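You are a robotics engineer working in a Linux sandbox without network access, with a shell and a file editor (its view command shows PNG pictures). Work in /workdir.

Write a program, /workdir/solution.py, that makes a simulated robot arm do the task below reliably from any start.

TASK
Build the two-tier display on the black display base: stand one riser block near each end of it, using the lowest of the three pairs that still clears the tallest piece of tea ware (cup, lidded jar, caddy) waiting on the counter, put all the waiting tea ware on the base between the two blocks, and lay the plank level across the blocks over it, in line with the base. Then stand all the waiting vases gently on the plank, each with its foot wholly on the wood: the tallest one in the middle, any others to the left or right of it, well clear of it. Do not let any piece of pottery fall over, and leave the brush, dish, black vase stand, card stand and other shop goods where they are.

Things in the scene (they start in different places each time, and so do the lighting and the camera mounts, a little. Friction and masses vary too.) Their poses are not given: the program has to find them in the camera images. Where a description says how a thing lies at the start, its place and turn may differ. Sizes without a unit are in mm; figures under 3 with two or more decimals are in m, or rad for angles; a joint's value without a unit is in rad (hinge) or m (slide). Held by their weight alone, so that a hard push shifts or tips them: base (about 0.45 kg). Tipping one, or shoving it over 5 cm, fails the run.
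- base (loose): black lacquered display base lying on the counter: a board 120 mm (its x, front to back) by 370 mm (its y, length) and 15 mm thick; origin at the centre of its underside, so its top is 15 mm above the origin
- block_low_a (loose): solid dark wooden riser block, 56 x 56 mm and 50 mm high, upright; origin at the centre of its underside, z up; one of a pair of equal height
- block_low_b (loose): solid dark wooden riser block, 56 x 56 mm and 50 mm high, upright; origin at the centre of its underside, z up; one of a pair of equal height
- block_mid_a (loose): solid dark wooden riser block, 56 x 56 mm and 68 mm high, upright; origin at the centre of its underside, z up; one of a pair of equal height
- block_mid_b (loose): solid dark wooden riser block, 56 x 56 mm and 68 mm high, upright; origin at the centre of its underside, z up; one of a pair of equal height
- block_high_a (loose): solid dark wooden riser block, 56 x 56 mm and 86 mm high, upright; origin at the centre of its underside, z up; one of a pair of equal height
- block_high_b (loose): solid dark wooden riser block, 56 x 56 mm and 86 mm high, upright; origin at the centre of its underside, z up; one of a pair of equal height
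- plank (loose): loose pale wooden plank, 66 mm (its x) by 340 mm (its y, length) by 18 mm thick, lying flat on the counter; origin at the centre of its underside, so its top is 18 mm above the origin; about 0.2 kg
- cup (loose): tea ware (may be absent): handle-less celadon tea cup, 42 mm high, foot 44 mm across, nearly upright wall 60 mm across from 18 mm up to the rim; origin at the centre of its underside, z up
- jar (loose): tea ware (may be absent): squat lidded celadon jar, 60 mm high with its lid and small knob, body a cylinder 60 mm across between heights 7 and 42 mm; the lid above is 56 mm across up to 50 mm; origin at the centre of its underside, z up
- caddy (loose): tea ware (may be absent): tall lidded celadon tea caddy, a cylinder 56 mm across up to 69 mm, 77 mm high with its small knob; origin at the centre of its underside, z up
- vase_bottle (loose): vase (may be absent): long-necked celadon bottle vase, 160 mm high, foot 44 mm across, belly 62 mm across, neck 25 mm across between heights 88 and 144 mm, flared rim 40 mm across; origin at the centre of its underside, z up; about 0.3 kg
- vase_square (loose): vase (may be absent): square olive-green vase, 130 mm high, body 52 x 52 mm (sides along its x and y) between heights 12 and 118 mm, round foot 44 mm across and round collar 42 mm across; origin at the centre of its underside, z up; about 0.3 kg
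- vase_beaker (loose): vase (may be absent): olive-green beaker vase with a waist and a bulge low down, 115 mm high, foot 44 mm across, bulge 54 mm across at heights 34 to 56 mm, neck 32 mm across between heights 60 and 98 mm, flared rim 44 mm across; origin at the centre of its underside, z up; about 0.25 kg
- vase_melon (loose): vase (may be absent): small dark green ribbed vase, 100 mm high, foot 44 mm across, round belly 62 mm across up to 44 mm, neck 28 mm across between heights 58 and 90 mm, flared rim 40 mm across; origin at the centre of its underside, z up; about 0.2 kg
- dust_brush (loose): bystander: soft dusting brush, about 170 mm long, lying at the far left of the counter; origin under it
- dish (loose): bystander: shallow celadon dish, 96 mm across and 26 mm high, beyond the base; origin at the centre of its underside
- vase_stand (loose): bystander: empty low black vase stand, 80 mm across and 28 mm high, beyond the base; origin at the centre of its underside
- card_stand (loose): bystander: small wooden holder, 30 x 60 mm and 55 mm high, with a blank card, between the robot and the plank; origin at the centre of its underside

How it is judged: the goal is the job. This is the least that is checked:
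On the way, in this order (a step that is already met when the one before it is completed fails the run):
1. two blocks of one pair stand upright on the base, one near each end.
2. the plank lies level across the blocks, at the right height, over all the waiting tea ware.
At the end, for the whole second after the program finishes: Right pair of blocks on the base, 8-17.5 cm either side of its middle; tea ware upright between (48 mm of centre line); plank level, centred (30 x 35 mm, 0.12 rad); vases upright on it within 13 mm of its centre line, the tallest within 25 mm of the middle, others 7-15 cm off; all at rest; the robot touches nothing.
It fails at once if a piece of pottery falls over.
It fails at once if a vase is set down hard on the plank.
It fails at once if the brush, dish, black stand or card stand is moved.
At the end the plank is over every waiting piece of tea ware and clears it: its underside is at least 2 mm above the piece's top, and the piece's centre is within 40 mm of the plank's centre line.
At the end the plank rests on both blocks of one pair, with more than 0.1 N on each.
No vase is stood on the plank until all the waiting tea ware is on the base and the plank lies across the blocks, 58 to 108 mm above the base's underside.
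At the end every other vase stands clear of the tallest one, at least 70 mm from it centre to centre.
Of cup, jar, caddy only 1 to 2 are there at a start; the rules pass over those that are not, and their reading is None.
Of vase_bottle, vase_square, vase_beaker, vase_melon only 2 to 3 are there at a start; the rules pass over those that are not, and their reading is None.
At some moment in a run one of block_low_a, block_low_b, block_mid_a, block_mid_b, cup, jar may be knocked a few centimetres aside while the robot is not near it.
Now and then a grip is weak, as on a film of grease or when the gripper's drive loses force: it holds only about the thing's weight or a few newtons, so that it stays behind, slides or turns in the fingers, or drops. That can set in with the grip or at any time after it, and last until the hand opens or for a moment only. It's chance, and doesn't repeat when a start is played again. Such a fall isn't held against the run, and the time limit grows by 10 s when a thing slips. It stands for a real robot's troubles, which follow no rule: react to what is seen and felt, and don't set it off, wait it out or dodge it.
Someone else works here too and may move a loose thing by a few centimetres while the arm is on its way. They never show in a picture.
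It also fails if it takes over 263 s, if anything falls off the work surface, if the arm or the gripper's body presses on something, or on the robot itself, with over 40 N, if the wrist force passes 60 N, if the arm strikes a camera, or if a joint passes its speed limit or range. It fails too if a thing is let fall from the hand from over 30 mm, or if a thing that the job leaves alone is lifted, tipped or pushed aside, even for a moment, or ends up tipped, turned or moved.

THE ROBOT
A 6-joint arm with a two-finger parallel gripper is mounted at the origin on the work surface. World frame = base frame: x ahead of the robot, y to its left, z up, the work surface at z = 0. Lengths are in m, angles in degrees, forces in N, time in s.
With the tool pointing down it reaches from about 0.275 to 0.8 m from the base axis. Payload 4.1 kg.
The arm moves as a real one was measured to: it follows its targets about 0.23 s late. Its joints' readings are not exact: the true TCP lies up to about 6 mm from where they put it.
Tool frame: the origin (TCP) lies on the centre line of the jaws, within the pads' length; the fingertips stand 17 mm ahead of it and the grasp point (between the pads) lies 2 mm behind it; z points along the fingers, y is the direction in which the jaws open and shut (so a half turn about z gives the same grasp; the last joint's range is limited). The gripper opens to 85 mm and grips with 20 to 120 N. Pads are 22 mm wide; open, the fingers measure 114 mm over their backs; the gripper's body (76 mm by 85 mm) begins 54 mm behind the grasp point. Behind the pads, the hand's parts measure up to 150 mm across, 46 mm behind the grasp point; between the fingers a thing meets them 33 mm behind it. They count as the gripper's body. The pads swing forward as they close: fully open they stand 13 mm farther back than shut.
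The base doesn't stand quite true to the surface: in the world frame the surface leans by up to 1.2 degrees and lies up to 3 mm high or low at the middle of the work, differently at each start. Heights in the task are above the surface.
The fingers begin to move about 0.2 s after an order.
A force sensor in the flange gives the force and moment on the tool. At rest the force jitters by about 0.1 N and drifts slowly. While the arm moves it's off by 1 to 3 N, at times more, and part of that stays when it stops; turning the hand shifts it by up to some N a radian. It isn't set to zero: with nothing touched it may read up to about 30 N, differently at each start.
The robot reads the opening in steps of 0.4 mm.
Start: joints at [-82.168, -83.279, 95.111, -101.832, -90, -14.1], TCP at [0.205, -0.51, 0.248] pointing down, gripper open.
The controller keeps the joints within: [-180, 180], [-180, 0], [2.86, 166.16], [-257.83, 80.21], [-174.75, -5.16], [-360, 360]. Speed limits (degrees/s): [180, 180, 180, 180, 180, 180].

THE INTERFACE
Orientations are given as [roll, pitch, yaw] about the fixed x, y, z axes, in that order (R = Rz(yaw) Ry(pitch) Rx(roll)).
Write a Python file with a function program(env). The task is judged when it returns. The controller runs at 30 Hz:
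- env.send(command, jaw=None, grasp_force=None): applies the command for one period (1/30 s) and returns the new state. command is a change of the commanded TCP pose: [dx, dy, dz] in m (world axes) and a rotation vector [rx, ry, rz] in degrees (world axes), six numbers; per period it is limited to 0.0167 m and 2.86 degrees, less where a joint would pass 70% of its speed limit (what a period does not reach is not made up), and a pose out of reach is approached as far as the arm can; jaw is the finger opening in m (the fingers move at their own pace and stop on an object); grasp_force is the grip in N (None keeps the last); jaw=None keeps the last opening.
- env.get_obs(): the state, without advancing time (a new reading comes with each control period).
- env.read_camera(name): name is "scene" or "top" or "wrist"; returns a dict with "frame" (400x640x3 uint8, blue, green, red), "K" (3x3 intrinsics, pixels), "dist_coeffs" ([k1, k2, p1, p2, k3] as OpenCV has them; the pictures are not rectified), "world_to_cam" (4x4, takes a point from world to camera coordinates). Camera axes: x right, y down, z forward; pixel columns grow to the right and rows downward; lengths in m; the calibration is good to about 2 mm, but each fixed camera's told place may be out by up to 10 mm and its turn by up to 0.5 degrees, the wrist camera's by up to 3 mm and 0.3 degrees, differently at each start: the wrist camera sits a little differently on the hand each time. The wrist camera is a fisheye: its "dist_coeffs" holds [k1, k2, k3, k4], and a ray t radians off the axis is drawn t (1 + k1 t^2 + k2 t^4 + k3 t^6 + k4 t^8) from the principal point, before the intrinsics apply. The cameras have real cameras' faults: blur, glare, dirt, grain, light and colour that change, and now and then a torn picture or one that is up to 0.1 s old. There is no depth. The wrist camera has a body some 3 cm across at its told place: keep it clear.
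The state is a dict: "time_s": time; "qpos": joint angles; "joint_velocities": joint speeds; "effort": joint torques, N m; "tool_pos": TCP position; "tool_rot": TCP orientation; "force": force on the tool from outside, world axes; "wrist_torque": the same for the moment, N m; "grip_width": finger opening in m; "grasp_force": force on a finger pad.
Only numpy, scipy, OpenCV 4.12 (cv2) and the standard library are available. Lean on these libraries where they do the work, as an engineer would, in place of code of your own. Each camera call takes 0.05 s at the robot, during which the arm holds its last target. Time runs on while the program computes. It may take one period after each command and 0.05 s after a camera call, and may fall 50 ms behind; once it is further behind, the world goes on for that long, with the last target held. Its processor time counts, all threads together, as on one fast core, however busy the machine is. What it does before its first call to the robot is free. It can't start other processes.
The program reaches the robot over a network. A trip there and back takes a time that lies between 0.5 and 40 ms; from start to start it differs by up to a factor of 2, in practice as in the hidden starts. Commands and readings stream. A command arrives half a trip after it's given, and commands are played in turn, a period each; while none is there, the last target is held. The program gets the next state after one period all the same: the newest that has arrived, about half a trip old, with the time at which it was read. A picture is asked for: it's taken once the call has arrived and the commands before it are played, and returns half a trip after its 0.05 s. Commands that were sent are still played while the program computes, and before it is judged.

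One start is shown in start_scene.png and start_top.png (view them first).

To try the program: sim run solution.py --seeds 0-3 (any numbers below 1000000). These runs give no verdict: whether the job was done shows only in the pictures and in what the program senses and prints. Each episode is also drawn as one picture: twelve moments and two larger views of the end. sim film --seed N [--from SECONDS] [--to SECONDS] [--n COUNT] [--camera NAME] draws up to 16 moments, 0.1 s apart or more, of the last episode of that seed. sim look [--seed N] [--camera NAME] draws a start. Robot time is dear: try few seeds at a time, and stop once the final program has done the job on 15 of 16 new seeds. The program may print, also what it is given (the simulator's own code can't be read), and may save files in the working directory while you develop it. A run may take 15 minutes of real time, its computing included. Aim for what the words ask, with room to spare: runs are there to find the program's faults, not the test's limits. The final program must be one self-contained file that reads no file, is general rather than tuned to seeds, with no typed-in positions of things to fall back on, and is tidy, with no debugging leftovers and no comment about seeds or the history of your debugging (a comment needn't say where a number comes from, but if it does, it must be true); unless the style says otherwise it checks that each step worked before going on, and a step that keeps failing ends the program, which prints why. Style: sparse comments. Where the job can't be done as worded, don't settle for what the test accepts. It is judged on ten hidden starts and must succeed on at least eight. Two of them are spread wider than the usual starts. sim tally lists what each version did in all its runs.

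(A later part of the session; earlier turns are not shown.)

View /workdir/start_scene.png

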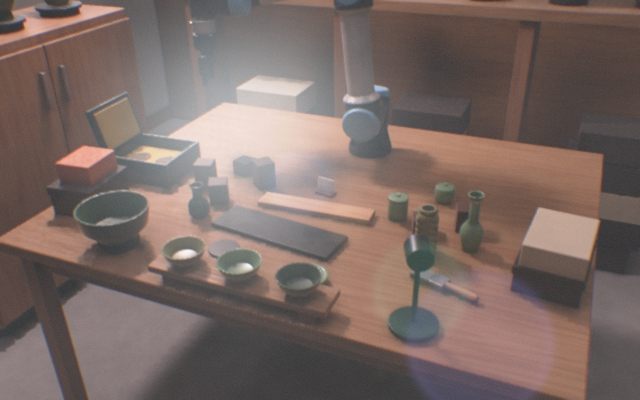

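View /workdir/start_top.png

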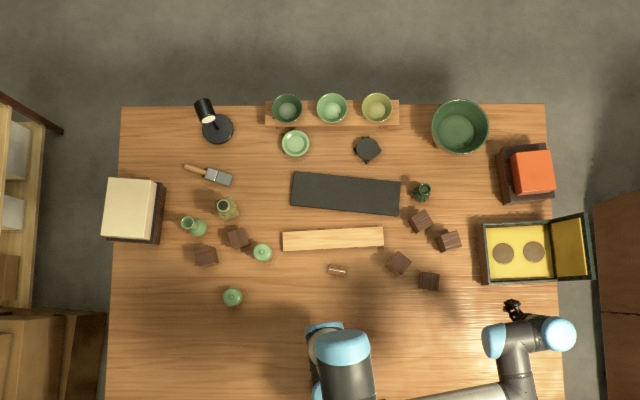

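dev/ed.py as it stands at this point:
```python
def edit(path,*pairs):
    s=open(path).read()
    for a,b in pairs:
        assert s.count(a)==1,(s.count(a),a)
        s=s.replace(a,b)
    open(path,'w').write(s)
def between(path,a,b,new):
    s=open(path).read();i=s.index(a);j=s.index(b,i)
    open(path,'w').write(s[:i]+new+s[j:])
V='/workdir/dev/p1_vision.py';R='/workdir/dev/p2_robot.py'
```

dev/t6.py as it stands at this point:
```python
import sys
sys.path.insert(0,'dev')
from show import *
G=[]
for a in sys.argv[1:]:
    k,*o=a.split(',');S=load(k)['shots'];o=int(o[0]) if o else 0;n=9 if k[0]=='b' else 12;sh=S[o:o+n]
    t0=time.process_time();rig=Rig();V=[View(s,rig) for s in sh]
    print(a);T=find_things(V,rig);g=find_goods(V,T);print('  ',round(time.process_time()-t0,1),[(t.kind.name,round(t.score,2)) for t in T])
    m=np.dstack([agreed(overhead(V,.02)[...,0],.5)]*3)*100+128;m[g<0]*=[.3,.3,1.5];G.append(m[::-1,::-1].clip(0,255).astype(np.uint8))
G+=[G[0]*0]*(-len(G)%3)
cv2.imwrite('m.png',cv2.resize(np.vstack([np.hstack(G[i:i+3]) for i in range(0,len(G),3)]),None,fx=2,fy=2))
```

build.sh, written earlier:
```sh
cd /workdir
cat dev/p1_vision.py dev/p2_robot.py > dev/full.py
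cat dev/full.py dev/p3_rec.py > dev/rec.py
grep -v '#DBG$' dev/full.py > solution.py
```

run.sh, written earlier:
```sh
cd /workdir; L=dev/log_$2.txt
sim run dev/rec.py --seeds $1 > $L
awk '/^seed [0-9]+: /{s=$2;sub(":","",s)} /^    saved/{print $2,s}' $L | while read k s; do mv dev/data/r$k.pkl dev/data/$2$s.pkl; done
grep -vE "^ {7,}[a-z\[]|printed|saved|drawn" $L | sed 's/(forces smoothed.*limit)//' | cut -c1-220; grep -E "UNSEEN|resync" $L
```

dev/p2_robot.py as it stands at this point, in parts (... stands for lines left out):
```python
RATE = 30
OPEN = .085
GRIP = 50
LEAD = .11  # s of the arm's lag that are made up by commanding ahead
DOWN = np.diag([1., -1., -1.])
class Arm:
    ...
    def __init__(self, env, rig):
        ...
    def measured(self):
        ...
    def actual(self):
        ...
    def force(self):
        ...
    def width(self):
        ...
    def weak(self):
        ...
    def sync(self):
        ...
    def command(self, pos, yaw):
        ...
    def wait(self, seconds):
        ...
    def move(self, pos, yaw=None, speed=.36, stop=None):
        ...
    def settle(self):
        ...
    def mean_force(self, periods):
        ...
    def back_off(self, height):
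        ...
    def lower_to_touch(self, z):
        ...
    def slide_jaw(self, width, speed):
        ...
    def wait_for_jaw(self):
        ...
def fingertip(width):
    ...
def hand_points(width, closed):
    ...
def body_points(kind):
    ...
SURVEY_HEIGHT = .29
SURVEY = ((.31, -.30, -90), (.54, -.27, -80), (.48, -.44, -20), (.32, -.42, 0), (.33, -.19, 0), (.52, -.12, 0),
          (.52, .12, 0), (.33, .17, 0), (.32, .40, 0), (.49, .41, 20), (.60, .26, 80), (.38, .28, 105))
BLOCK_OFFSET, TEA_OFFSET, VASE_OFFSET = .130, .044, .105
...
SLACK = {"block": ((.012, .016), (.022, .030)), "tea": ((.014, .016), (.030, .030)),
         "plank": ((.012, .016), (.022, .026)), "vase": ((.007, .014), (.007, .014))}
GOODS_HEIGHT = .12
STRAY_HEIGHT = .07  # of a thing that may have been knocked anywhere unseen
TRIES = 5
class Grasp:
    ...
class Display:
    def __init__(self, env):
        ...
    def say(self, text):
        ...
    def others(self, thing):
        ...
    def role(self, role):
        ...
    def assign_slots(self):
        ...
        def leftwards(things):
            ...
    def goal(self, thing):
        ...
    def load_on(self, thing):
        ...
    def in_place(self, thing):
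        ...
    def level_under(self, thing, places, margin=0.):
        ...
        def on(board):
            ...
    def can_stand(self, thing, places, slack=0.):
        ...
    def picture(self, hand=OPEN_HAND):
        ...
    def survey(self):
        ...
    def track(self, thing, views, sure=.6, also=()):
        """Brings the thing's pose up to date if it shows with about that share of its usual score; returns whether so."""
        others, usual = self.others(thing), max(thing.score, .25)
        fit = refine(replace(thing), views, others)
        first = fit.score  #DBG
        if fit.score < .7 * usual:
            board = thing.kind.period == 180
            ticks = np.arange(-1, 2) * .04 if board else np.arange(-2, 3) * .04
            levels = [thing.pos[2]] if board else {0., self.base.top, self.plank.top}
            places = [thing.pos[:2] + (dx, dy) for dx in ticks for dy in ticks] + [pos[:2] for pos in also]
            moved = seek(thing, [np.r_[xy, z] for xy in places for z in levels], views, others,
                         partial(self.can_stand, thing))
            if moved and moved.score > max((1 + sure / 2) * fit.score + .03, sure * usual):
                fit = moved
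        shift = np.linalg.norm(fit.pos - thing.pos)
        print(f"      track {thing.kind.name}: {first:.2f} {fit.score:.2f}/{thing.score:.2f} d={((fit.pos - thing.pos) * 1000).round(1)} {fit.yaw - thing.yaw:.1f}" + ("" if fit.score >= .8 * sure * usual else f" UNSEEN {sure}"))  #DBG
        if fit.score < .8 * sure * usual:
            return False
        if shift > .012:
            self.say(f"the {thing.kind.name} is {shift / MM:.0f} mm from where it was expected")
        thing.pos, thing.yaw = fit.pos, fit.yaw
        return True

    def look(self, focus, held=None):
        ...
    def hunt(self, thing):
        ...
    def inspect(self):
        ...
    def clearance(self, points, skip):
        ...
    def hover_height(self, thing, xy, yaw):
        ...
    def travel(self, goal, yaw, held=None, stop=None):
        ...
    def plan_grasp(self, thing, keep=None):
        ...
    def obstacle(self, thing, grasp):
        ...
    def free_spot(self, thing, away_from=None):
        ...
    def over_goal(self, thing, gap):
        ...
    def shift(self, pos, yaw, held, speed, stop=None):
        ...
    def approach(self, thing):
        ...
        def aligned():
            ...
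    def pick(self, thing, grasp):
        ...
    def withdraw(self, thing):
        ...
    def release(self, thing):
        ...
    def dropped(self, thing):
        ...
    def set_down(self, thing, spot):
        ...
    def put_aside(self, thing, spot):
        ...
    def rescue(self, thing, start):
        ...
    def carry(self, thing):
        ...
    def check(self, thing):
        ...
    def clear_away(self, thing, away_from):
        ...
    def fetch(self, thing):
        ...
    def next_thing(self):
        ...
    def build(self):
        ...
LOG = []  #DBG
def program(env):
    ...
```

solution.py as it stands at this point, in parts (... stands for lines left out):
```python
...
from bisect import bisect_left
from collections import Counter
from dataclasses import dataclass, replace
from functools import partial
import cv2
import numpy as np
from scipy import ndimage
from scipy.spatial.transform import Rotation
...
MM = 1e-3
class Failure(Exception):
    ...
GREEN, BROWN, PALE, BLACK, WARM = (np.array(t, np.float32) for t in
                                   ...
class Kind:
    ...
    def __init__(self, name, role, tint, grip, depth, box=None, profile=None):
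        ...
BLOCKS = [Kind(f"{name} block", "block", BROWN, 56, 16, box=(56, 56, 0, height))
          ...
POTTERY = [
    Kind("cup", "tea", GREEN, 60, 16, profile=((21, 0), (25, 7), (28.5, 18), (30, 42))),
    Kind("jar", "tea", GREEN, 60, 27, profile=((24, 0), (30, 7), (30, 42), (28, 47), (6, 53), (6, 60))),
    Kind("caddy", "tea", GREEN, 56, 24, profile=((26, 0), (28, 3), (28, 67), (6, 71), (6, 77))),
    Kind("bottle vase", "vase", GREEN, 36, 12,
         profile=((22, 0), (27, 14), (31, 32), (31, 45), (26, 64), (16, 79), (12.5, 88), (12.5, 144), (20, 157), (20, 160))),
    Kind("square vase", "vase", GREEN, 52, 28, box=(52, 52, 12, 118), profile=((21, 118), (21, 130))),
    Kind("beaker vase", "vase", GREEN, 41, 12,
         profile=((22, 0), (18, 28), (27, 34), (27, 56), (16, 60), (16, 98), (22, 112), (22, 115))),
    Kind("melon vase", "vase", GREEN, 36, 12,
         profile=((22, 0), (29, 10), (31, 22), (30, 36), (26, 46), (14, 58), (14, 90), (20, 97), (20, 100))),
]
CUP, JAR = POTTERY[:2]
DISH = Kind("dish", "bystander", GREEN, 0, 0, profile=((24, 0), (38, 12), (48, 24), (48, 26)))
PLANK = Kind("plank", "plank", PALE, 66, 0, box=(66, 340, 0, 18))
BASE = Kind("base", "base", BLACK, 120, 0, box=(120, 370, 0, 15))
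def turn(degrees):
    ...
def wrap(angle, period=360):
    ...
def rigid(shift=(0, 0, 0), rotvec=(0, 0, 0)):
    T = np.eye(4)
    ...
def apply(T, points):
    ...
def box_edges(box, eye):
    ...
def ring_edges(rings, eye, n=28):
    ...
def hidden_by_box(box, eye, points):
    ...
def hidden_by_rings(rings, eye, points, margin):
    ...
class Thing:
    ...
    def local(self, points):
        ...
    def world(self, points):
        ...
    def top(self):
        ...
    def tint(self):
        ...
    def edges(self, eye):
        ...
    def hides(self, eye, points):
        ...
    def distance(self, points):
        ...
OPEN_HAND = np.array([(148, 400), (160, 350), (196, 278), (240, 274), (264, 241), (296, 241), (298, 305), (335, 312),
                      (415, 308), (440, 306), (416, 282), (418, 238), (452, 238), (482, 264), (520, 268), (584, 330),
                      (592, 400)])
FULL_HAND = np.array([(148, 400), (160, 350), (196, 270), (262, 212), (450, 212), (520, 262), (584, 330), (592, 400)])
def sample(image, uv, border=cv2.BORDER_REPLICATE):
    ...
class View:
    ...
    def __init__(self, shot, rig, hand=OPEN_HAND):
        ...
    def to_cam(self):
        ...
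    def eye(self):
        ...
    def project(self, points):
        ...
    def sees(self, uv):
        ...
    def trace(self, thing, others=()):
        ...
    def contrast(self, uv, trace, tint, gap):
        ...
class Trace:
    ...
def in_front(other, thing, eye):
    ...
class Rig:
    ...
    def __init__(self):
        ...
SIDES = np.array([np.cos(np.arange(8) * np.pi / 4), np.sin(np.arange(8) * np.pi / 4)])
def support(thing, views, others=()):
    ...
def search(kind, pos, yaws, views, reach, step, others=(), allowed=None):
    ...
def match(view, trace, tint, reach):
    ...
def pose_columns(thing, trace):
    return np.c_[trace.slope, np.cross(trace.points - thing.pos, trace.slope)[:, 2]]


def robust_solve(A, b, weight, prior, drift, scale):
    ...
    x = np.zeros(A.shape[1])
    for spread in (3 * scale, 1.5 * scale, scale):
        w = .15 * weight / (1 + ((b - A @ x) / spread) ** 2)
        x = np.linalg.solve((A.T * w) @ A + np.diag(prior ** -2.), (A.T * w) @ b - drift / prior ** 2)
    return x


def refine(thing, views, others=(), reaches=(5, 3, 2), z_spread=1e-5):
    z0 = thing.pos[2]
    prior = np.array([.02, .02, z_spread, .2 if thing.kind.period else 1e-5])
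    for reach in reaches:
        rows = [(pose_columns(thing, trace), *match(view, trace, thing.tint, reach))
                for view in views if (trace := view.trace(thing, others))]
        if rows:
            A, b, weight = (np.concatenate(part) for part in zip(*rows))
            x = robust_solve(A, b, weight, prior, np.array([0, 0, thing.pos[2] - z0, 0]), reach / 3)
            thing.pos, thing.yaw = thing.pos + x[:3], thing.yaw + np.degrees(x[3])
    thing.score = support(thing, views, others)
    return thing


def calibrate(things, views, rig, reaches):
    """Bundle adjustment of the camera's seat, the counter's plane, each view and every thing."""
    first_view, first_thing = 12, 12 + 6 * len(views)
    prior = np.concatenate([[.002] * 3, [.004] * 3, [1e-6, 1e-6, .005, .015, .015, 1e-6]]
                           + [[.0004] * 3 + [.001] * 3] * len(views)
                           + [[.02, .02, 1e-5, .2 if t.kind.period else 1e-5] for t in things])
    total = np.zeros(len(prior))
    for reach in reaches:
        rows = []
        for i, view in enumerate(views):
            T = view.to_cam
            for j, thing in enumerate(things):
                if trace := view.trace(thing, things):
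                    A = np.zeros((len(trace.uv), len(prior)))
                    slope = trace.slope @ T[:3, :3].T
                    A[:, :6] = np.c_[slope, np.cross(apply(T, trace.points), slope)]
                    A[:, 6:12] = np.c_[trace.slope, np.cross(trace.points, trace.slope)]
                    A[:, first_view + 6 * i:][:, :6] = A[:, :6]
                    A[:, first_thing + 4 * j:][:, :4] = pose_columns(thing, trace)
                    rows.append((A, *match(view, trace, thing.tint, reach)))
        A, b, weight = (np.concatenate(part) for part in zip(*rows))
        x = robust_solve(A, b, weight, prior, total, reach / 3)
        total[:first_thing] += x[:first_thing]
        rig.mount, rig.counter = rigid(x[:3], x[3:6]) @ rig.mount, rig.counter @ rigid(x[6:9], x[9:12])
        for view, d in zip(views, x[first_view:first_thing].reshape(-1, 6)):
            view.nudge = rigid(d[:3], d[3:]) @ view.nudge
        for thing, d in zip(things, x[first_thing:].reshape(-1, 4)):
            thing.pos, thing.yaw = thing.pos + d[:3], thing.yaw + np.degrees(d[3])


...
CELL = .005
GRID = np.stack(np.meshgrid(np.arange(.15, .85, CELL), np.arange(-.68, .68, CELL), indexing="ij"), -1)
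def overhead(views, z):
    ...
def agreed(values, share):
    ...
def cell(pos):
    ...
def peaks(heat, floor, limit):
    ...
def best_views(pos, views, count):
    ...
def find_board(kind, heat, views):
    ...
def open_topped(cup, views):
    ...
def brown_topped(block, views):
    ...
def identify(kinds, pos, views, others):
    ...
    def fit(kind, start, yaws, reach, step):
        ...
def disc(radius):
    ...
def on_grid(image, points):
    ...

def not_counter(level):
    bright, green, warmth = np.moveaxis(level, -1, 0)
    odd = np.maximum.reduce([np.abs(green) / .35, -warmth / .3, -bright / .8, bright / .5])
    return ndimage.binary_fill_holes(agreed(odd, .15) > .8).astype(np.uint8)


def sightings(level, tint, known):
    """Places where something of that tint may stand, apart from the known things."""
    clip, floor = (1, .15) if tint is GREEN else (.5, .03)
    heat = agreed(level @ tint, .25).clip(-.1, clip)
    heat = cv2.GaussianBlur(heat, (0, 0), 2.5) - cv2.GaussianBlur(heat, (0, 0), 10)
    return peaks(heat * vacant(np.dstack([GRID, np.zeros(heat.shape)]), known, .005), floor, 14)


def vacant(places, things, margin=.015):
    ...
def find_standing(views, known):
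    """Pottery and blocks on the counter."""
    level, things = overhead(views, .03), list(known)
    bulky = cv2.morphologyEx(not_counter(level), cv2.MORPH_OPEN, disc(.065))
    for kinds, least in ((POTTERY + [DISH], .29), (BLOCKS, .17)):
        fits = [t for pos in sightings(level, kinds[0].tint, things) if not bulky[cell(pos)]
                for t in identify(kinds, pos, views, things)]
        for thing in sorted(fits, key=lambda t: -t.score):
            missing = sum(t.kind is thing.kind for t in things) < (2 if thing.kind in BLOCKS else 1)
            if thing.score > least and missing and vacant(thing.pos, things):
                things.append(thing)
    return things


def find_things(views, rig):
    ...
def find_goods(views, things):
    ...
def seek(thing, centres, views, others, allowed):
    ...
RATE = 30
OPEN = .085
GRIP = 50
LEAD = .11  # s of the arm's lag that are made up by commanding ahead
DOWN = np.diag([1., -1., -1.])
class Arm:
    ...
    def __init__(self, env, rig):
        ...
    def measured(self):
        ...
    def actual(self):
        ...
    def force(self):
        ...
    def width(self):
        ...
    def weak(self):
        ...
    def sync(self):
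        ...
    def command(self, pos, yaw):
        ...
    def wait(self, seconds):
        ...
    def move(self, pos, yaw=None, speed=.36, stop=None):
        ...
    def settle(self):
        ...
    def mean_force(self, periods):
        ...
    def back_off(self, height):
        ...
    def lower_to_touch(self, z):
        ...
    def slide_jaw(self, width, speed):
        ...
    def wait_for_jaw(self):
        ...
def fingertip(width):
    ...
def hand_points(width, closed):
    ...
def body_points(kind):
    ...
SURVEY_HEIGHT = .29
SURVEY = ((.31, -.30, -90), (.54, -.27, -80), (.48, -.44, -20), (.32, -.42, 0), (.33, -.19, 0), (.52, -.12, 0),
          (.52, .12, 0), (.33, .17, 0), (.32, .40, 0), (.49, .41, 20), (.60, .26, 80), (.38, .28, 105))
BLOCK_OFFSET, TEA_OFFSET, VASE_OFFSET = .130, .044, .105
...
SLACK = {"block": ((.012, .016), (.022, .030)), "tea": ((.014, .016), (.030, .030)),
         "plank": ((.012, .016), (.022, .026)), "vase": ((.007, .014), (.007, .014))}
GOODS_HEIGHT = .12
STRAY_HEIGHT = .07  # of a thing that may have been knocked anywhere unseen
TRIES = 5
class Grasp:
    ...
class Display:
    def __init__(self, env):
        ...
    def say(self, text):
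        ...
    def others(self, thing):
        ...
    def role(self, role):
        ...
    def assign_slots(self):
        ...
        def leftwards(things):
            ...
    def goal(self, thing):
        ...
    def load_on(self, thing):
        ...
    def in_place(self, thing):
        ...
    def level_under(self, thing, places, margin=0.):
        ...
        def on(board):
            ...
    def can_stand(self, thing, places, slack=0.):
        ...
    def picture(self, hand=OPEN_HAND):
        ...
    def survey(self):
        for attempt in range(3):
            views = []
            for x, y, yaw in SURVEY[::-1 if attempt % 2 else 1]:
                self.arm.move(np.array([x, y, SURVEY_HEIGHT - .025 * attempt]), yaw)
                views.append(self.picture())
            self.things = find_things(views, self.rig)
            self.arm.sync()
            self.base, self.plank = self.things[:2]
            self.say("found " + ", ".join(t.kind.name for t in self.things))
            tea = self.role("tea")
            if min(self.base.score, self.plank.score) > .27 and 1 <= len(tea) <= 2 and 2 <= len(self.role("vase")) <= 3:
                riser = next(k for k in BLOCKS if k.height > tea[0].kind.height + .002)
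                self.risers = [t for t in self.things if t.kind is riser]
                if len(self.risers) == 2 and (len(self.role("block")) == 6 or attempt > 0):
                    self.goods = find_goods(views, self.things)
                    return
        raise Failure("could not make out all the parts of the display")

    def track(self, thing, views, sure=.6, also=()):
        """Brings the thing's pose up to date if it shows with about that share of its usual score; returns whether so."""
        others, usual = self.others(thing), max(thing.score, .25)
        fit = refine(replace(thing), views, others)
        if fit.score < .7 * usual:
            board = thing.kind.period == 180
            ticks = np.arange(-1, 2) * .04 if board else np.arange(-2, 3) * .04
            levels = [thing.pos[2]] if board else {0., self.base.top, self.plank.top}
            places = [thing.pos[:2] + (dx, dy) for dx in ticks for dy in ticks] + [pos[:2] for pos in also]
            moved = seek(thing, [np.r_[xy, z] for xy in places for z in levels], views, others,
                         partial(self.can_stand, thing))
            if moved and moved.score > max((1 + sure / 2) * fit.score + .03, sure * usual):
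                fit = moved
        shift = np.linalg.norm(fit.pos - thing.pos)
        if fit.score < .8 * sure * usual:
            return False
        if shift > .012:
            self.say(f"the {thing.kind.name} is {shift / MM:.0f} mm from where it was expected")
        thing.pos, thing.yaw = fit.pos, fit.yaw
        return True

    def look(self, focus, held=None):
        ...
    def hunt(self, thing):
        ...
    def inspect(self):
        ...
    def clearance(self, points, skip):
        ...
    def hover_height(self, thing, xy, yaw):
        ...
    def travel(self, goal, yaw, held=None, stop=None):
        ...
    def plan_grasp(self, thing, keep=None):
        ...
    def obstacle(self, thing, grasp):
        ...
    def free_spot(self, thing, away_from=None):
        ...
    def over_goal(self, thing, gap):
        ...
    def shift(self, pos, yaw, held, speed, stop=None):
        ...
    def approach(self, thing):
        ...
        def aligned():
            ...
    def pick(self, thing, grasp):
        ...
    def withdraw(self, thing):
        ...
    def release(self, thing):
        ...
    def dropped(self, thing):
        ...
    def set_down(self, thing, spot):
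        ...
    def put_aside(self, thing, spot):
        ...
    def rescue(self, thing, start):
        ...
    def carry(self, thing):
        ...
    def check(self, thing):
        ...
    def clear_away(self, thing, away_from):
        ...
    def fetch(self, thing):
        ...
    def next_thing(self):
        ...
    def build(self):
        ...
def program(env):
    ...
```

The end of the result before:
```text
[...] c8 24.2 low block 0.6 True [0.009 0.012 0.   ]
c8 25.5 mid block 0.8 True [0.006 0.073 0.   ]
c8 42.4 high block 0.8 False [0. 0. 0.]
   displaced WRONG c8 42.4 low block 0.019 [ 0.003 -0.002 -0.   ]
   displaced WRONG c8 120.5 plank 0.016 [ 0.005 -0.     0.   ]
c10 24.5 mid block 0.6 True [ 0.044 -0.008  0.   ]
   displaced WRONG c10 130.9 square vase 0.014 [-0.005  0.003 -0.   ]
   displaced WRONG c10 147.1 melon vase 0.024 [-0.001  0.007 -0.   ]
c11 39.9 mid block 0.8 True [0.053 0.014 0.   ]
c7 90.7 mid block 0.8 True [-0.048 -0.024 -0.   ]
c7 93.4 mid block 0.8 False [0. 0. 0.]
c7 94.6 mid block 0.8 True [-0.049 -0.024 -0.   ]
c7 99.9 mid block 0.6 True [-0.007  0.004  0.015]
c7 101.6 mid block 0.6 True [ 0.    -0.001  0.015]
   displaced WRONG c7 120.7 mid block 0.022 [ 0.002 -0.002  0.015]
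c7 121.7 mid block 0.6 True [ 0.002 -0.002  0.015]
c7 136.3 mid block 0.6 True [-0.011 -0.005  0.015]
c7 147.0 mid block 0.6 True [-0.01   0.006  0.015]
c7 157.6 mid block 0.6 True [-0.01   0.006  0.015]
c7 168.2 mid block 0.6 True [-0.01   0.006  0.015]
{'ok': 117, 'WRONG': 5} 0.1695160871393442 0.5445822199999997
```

```bash
cd /workdir/dev; python3 - <<'E'
from ed import *
edit(V,("def sightings(level, tint, known):","def sightings(level, tint, known, dissent=.25):"),("agreed(level @ tint, .25)","agreed(level @ tint, dissent)"),
('''    for kinds, least in ((POTTERY + [DISH], .29), (BLOCKS, .17)):
        fits = [t for pos in sightings(level, kinds[0].tint, things) if not bulky[cell(pos)]
''','''    # The second pass is for pottery that was moved between one view and the next.
    for kinds, least, dissent in ((POTTERY + [DISH], .29, .25), (POTTERY, .29, .6), (BLOCKS, .17, .25)):
        fits = [t for pos in sightings(level, kinds[0].tint, things, dissent) if not bulky[cell(pos)]
'''),
("def refine(thing, views, others=(), reaches=(5, 3, 2), z_spread=1e-5):\n    z0 = thing.pos[2]\n    prior = np.array([.02, .02, z_spread, .2 if thing.kind.period else 1e-5])\n","def refine(thing, views, others=(), reaches=(5, 3, 2)):\n    prior = pose_prior(thing)\n"),
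("np.array([0, 0, thing.pos[2] - z0, 0])","0"),
("thing.pos, thing.yaw = thing.pos + x[:3], thing.yaw + np.degrees(x[3])","nudge_pose(thing, x)"),
("thing.pos, thing.yaw = thing.pos + d[:3], thing.yaw + np.degrees(d[3])","nudge_pose(thing, d)"),
("    return np.c_[trace.slope, np.cross(trace.points - thing.pos, trace.slope)[:, 2]]\n",'''    return np.c_[trace.slope[:, :2], np.cross(trace.points - thing.pos, trace.slope)[:, 2]]


def pose_prior(thing):
    return np.array([.02, .02, .2 if thing.kind.period else 1e-5])


def nudge_pose(thing, step):
    thing.pos, thing.yaw = thing.pos + [*step[:2], 0], thing.yaw + np.degrees(step[2])
'''),
("[[.02, .02, 1e-5, .2 if t.kind.period else 1e-5] for t in things]","[pose_prior(t) for t in things]"),
("first_thing + 4 * j:][:, :4]","first_thing + 3 * j:][:, :3]"),("x[first_thing:].reshape(-1, 4)","x[first_thing:].reshape(-1, 3)"),
)
edit(R,("        first = fit.score  #DBG\n        if fit.score < .7 * usual:\n","""        first = fit.score  #DBG
        if np.linalg.norm(fit.pos - thing.pos) > .002:
            fit = max(fit, refine(replace(fit), views, others, (9, 6, 4, 3, 2)), key=lambda t: t.score)
        if fit.score < .7 * usual or np.linalg.norm(fit.pos - thing.pos) > .007:
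"""),
("if moved and moved.score > max((1 + sure / 2) * fit.score + .03, sure * usual):\n                fit = moved",
"""if moved and moved.score > max(fit.score, sure * usual):
                if np.linalg.norm(moved.pos - fit.pos) < .01 or moved.score > (1 + sure / 2) * fit.score + .03:
                    fit = moved"""),
("if len(self.risers) == 2 and (len(self.role(\"block\")) == 6 or attempt > 0):","clear = len(self.role(\"block\")) == 6 and all(t.score > (.22 if t.kind in BLOCKS else .35) for t in self.things)\n                if len(self.risers) == 2 and (clear or attempt > 0):"))
E
sh build.sh; cd ..; OMP_NUM_THREADS=1 python3 dev/t6.py c5 c7 c8 c10 c11 b2 b3 b6| grep -v "fits low" | cut -c1-200; OMP_NUM_THREADS=1 python3 dev/t8.py c5 c8 c10 c11;
```

```text
c5
      fits bottle 0.64,-0.29 0.63 | caddy 0.56,0.40 0.64 | dish 0.81,0.09 0.74 | melon  0.50,0.49 0.52 | jar 0.37,0.43 0.65 | square 0.64,0.29 0.55
      fits jar 0.37,0.43 0.72 | square 0.64,0.29 0.50 | bottle 0.64,-0.29 0.70 | square 0.64,0.29 0.51 | caddy 0.56,0.40 0.70 | caddy 0.37,0.43 0.44 | bottle 0.64,-0.29 0.70 | caddy 0.56,0.40 0.70 | b
   5.4 [('base', 0.51), ('plank', 0.55), ('dish', 0.75), ('jar', 0.65), ('caddy', 0.66), ('bottle vase', 0.66), ('square vase', 0.59), ('melon vase', 0.53), ('high block', 0.47), ('high block', 0.46),
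c7
      fits cup 0.41,-0.40 0.69 | jar 0.48,-0.32 0.59 | dish 0.77,0.16 0.68 | melon  0.58,0.29 0.47 | beaker 0.59,-0.36 0.55 | square 0.44,0.48 0.53
      fits square 0.44,0.48 0.62 | cup 0.41,-0.40 0.72 | caddy 0.48,-0.32 0.36 | melon  0.58,0.29 0.63 | caddy 0.48,-0.32 0.33 | beaker 0.58,-0.36 0.59 | beaker 0.58,-0.36 0.59 | square 0.44,0.48 0.61
   4.5 [('base', 0.47), ('plank', 0.53), ('cup', 0.7), ('dish', 0.7), ('jar', 0.6), ('beaker vase', 0.57), ('square vase', 0.52), ('melon vase', 0.48), ('high block', 0.44), ('low block', 0.47), ('low
c8
      fits bottle 0.61,0.29 0.58 | dish 0.79,0.12 0.71 | cup 0.35,-0.43 0.61 | square 0.44,0.52 0.52 | jar 0.35,-0.69 0.20
      fits bottle 0.61,0.29 0.67 | square 0.44,0.52 0.59 | cup 0.35,-0.43 0.68 | bottle 0.61,0.29 0.67 | jar 0.35,-0.69 0.20 | jar 0.36,-0.64 0.20 | square 0.44,0.52 0.60 | jar 0.78,0.12 0.24
   4.3 [('base', 0.47), ('plank', 0.5), ('dish', 0.71), ('cup', 0.61), ('bottle vase', 0.6), ('square vase', 0.53), ('mid block', 0.5), ('high block', 0.47), ('mid block', 0.43), ('low block', 0.41), 
c10
      fits cup 0.42,0.23 0.66 | melon  0.63,0.31 0.53 | jar 0.29,-0.32 0.61 | dish 0.79,0.12 0.72 | square 0.51,0.49 0.53
      fits square 0.51,0.50 0.34 | cup 0.42,0.23 0.72 | cup 0.42,0.23 0.72 | caddy 0.30,-0.32 0.35 | jar 0.29,-0.32 0.56
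   4.0 [('base', 0.48), ('plank', 0.53), ('dish', 0.72), ('cup', 0.67), ('jar', 0.61), ('square vase', 0.54), ('melon vase', 0.53), ('high block', 0.5), ('low block', 0.42), ('low block', 0.43), ('hig
c11
      fits caddy 0.42,0.41 0.58 | dish 0.82,0.10 0.69 | beaker 0.48,0.48 0.56 | square 0.57,-0.38 0.49 | beaker 0.37,-0.68 0.23
      fits caddy 0.42,0.41 0.64 | caddy 0.42,0.41 0.64 | caddy 0.35,-0.66 0.20 | beaker 0.37,-0.68 0.23 | square 0.57,-0.38 0.55 | beaker 0.48,0.48 0.58 | beaker 0.48,0.48 0.58 | square 0.57,-0.38 0.5
   4.2 [('base', 0.5), ('plank', 0.51), ('dish', 0.7), ('caddy', 0.57), ('beaker vase', 0.57), ('square vase', 0.49), ('high block', 0.44), ('mid block', 0.38), ('low block', 0.37), ('low block', 0.4)
b2
      fits bottle 0.55,-0.37 0.59 | cup 0.47,0.37 0.49 | jar 0.36,-0.64 0.19 | dish 0.79,0.16 0.64 | dish 0.79,0.16 0.64 | caddy 0.47,-0.59 0.21 | melon  0.53,0.29 0.33
      fits bottle 0.55,-0.37 0.67 | bottle 0.55,-0.37 0.67 | jar 0.36,-0.65 0.21 | caddy 0.47,-0.59 0.21 | bottle 0.55,-0.37 0.67 | cup 0.47,0.37 0.64 | cup 0.47,0.37 0.64 | cup 0.47,0.37 0.64
   3.9 [('base', 0.39), ('plank', 0.44), ('dish', 0.66), ('bottle vase', 0.59), ('cup', 0.55), ('melon vase', 0.35), ('low block', 0.36), ('mid block', 0.33), ('low block', 0.28), ('high block', 0.3),
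b3
      fits cup 0.38,-0.26 0.69 | melon  0.62,-0.31 0.48 | caddy 0.37,0.43 0.61 | jar 0.36,-0.64 0.23 | caddy 0.47,-0.59 0.20 | jar 0.46,-0.61 0.23 | dish 0.81,0.11 0.69 | square 0.45,0.49 0.55 | beake
      fits beaker 0.66,0.28 0.56 | jar 0.36,-0.64 0.22 | caddy 0.37,0.43 0.66 | jar 0.34,0.48 0.10 | square 0.45,0.49 0.64 | caddy 0.47,-0.59 0.20 | cup 0.38,-0.26 0.73 | melon  0.62,-0.31 0.63 | cadd
   4.9 [('base', 0.5), ('plank', 0.52), ('cup', 0.68), ('dish', 0.71), ('caddy', 0.61), ('square vase', 0.54), ('beaker vase', 0.52), ('melon vase', 0.48), ('high block', 0.46), ('mid block', 0.42), (
b6
      fits cup 0.52,0.27 0.57 | caddy 0.54,0.38 0.60 | dish 0.81,0.12 0.70 | beaker 0.63,0.30 0.55 | square 0.53,0.49 0.44
      fits caddy 0.54,0.38 0.64 | beaker 0.63,0.30 0.58 | caddy 0.54,0.38 0.64 | cup 0.52,0.27 0.67 | beaker 0.63,0.30 0.56 | cup 0.52,0.27 0.67 | square 0.53,0.49 0.50
   4.3 [('base', 0.46), ('plank', 0.44), ('dish', 0.7), ('caddy', 0.62), ('cup', 0.6), ('beaker vase', 0.57), ('square vase', 0.51), ('mid block', 0.35), ('high block', 0.33), ('high block', 0.27), ('
c8 24.2 low block 0.6 True [0.009 0.012 0.   ]
c8 25.5 mid block 0.8 True [0.006 0.073 0.   ]
c8 42.4 high block 0.8 False [0. 0. 0.]
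c10 24.5 mid block 0.6 True [ 0.044 -0.008  0.   ]
   displaced WRONG c10 147.1 melon vase 0.024 [-0.001  0.007  0.   ]
c11 39.9 mid block 0.8 True [0.053 0.014 0.   ]
{'ok': 87, 'WRONG': 1} 0.15891218389772738 0.5199133300000005
```

```bash
cd /workdir/dev; python3 - <<'E'
from ed import *
edit(V,("missing and vacant(thing.pos, things)","missing and vacant(thing.pos, things, .022)"))
E
sh build.sh; cd ..; sh dev/run.sh 7,9,12-17 d
```

```text
seed 7: ran (184.07 s, 9.31 s of it while the program computed)
  peaks : {'wrist_N': 16.29, 'joint_speed': 0.51}; upsets: ['block_mid_a knocked at 40.4 s']
      17.6 s  found base, plank, cup, dish, jar, beaker vase, square vase, melon vase, high block, low block, low block, mid block, high block, mid block
      17.6 s  fetching the mid block
      39.2 s  fetching the mid block
      55.6 s  fetching the cup
      72.8 s  fetching the jar
      93.1 s  the mid block is 54 mm from where it was expected
      93.1 s  fetching the mid block
     111.0 s  fetching the plank
     129.7 s  fetching the square vase
     147.2 s  fetching the beaker vase
     163.2 s  fetching the melon vase
     182.2 s  the display is complete
seed 9: ran (166.3 s, 9.95 s of it while the program computed)
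  peaks : {'wrist_N': 23.02, 'joint_speed': 0.5}; upsets: ['block_low_a was moved 22 mm at 27.2 s', 'cup knocked at 37.9 s']
      17.6 s  found base, plank, dish, cup, caddy, bottle vase, beaker vase, high block, mid block, mid block, high block, low block, low block
      17.6 s  fetching the high block
      27.5 s  the low block is 21 mm from where it was expected
      41.4 s  fetching the high block
      58.0 s  fetching the caddy
      59.8 s  the cup is 48 mm from where it was expected
      74.4 s  fetching the cup
      85.1 s  the grip on the cup is weak
      90.5 s  fetching the cup
     109.7 s  fetching the plank
     129.9 s  fetching the bottle vase
     145.6 s  fetching the beaker vase
     164.7 s  the display is complete
seed 12: stopped at 139.15 s: the force at the wrist passed 60 N (139.15 s, 13.41 s of it while the program computed)
  peaks : {'wrist_N': 61.62, 'joint_speed': 0.51}; upsets: ['block_low_b knocked at 14.6 s']
      17.6 s  found base, plank, dish, caddy, bottle vase, jar, beaker vase, high block, low block, mid block, high block, mid block, low block
      40.7 s  found base, plank, dish, caddy, bottle vase, jar, beaker vase, high block, low block, mid block, high block, low block, mid block
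      40.7 s  fetching the high block
      61.5 s  fetching the high block
      71.6 s  the plank is 76 mm from where it was expected
      77.9 s  fetching the caddy
      85.5 s  the grip on the caddy is weak
      88.5 s  the caddy was not felt to touch down
      90.7 s  fetching the caddy
     104.8 s  fetching the jar
     125.1 s  fetching the plank
     126.5 s  searching for the plank
     131.3 s  the plank is 597 mm from where it was expected
     134.8 s  the plank is 12 mm from where it was expected
     135.5 s  the plank is 20 mm from where it was expected
     136.3 s  the plank is 15 mm from where it was expected
seed 13: ran (149.89 s, 6.73 s of it while the program computed)
  peaks : {'wrist_N': 18.38, 'joint_speed': 0.51}; upsets: ['block_low_a knocked at 46.8 s', 'block_low_a was moved 32 mm at 56.7 s']
      17.6 s  found base, plank, dish, cup, jar, bottle vase, melon vase, low block, high block, low block, mid block, mid block, high block
      17.6 s  fetching the mid block
      38.9 s  fetching the mid block
      55.0 s  fetching the cup
      71.3 s  fetching the jar
      93.0 s  fetching the plank
     112.5 s  fetching the bottle vase
     127.6 s  fetching the melon vase
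     148.3 s  the display is complete
seed 14: ran (151.74 s, 8.43 s of it while the program computed)
  peaks : {'wrist_N': 22.52, 'joint_speed': 0.51}; upsets: ['block_mid_b knocked at 58.1 s']
      17.6 s  found base, plank, dish, jar, bottle vase, square vase, mid block, high block, high block, low block, low block, mid block
      17.6 s  fetching the mid block
      41.0 s  fetching the mid block
      57.0 s  fetching the jar
      67.7 s  the mid block is 42 mm from where it was expected
      74.2 s  fetching the mid block
      92.6 s  fetching the plank
     112.9 s  fetching the bottle vase
     127.6 s  fetching the square vase
     149.5 s  the display is complete
seed 15: ran (161.22 s, 7.61 s of it while the program computed)
  peaks : {'wrist_N': 27.41, 'joint_speed': 0.51}; upsets: ['cup knocked at 32.9 s']
      17.6 s  found base, plank, dish, cup, beaker vase, jar, square vase, high block, low block, high block, mid block, mid block, low block
      17.6 s  fetching the mid block
      40.6 s  fetching the mid block
      58.3 s  fetching the cup
      60.9 s  the cup is 74 mm from where it was expected
      69.4 s  the grip on the cup is weak
      75.0 s  fetching the jar
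      96.8 s  fetching the plank
     116.9 s  fetching the square vase
     123.8 s  the grip on the square vase is weak
     126.6 s  fetching the square vase
     140.7 s  fetching the beaker vase
     159.7 s  the display is complete
seed 16: ran (132.96 s, 7.1 s of it while the program computed)
  peaks : {'wrist_N': 19.39, 'joint_speed': 0.51}; upsets: ['block_low_a was moved 20 mm at 41.3 s']
      17.6 s  found base, plank, dish, jar, square vase, melon vase, high block, mid block, low block, low block, high block, mid block
      17.6 s  fetching the mid block
      39.3 s  fetching the mid block
      42.4 s  the low block is 21 mm from where it was expected
      56.9 s  fetching the jar
      77.4 s  fetching the plank
      96.7 s  fetching the square vase
     112.5 s  fetching the melon vase
     131.5 s  the display is complete
seed 17: ran (162.13 s, 7.23 s of it while the program computed)
  peaks : {'wrist_N': 24.43, 'joint_speed': 0.51}; upsets: ['block_mid_b knocked at 38.8 s']
      17.6 s  found base, plank, dish, beaker vase, jar, bottle vase, square vase, high block, high block, low block, mid block, low block, mid block
      17.6 s  fetching the mid block
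      39.4 s  fetching the mid block
      41.9 s  the mid block is 58 mm from where it was expected
      49.0 s  the grip on the mid block is weak
      51.8 s  the mid block was not felt to touch down
      54.0 s  fetching the mid block
      67.8 s  fetching the jar
      88.3 s  fetching the plank
     108.6 s  fetching the bottle vase
     123.7 s  fetching the beaker vase
     139.2 s  fetching the square vase
     160.7 s  the display is complete
8 run
          track beaker vase: 0.36 0.36/0.57 d=[ 2.6 -0.1  0. ] -0.0 UNSEEN 0.8
          track cup: 0.25 0.25/0.70 d=[ 3.6 -2.8  0. ] 0.0 UNSEEN 0.6
          track jar: 0.15 0.20/0.60 d=[ 3.1 -3.3  0. ] 0.0 UNSEEN 0.6
          track plank: 0.21 0.21/0.40 d=[-0.8  0.5  0. ] -0.2 UNSEEN 0.8
          track plank: 0.22 0.22/0.40 d=[-0.7 -0.3  0. ] -0.1 UNSEEN 0.8
          track high block: 0.27 0.27/0.44 d=[0.4 0.9 0. ] -1.0 UNSEEN 0.8
          track mid block: 0.20 0.20/0.43 d=[-0.5 -2.4  0. ] 1.7 UNSEEN 0.8
          track mid block: 0.21 0.21/0.43 d=[-1.3 -2.1  0. ] 2.0 UNSEEN 0.8
          track mid block: 0.20 0.20/0.43 d=[-1.2 -2.1  0. ] 1.8 UNSEEN 0.8
          track mid block: 0.20 0.20/0.43 d=[-1.2 -2.2  0. ] 1.9 UNSEEN 0.8
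          track plank: 0.23 0.23/0.40 d=[-0.1 -0.4  0. ] 0.1 UNSEEN 0.8
          track plank: 0.23 0.23/0.40 d=[-0.8 -0.5  0. ] -0.1 UNSEEN 0.8
          track base: 0.24 0.24/0.50 d=[-2.3  1.3  0. ] -0.1 UNSEEN 0.6
          track plank: 0.08 0.10/0.35 d=[-7.9 18.9  0. ] 0.4 UNSEEN 0.6
          track plank: 0.18 0.18/0.45 d=[-0.5  0.7  0. ] -0.2 UNSEEN 0.8
          track plank: 0.17 0.17/0.45 d=[-1.3 -0.5  0. ] 0.3 UNSEEN 0.8
          track plank: 0.22 0.22/0.42 d=[0.  0.6 0. ] -0.2 UNSEEN 0.8
          track plank: 0.20 0.20/0.42 d=[0.1 0.7 0. ] -0.1 UNSEEN 0.8
          track plank: 0.22 0.22/0.42 d=[-0.3  2.3  0. ] -0.2 UNSEEN 0.8
          track plank: 0.19 0.19/0.42 d=[0.  0.8 0. ] 0.2 UNSEEN 0.8
          track high block: 0.23 0.23/0.37 d=[1.  0.3 0. ] 0.1 UNSEEN 0.8
          track plank: 0.29 0.29/0.49 d=[-0.3  1.6  0. ] -0.1 UNSEEN 0.8
          track low block: 0.24 0.24/0.40 d=[-0.5 -0.4  0. ] 0.3 UNSEEN 0.8
```

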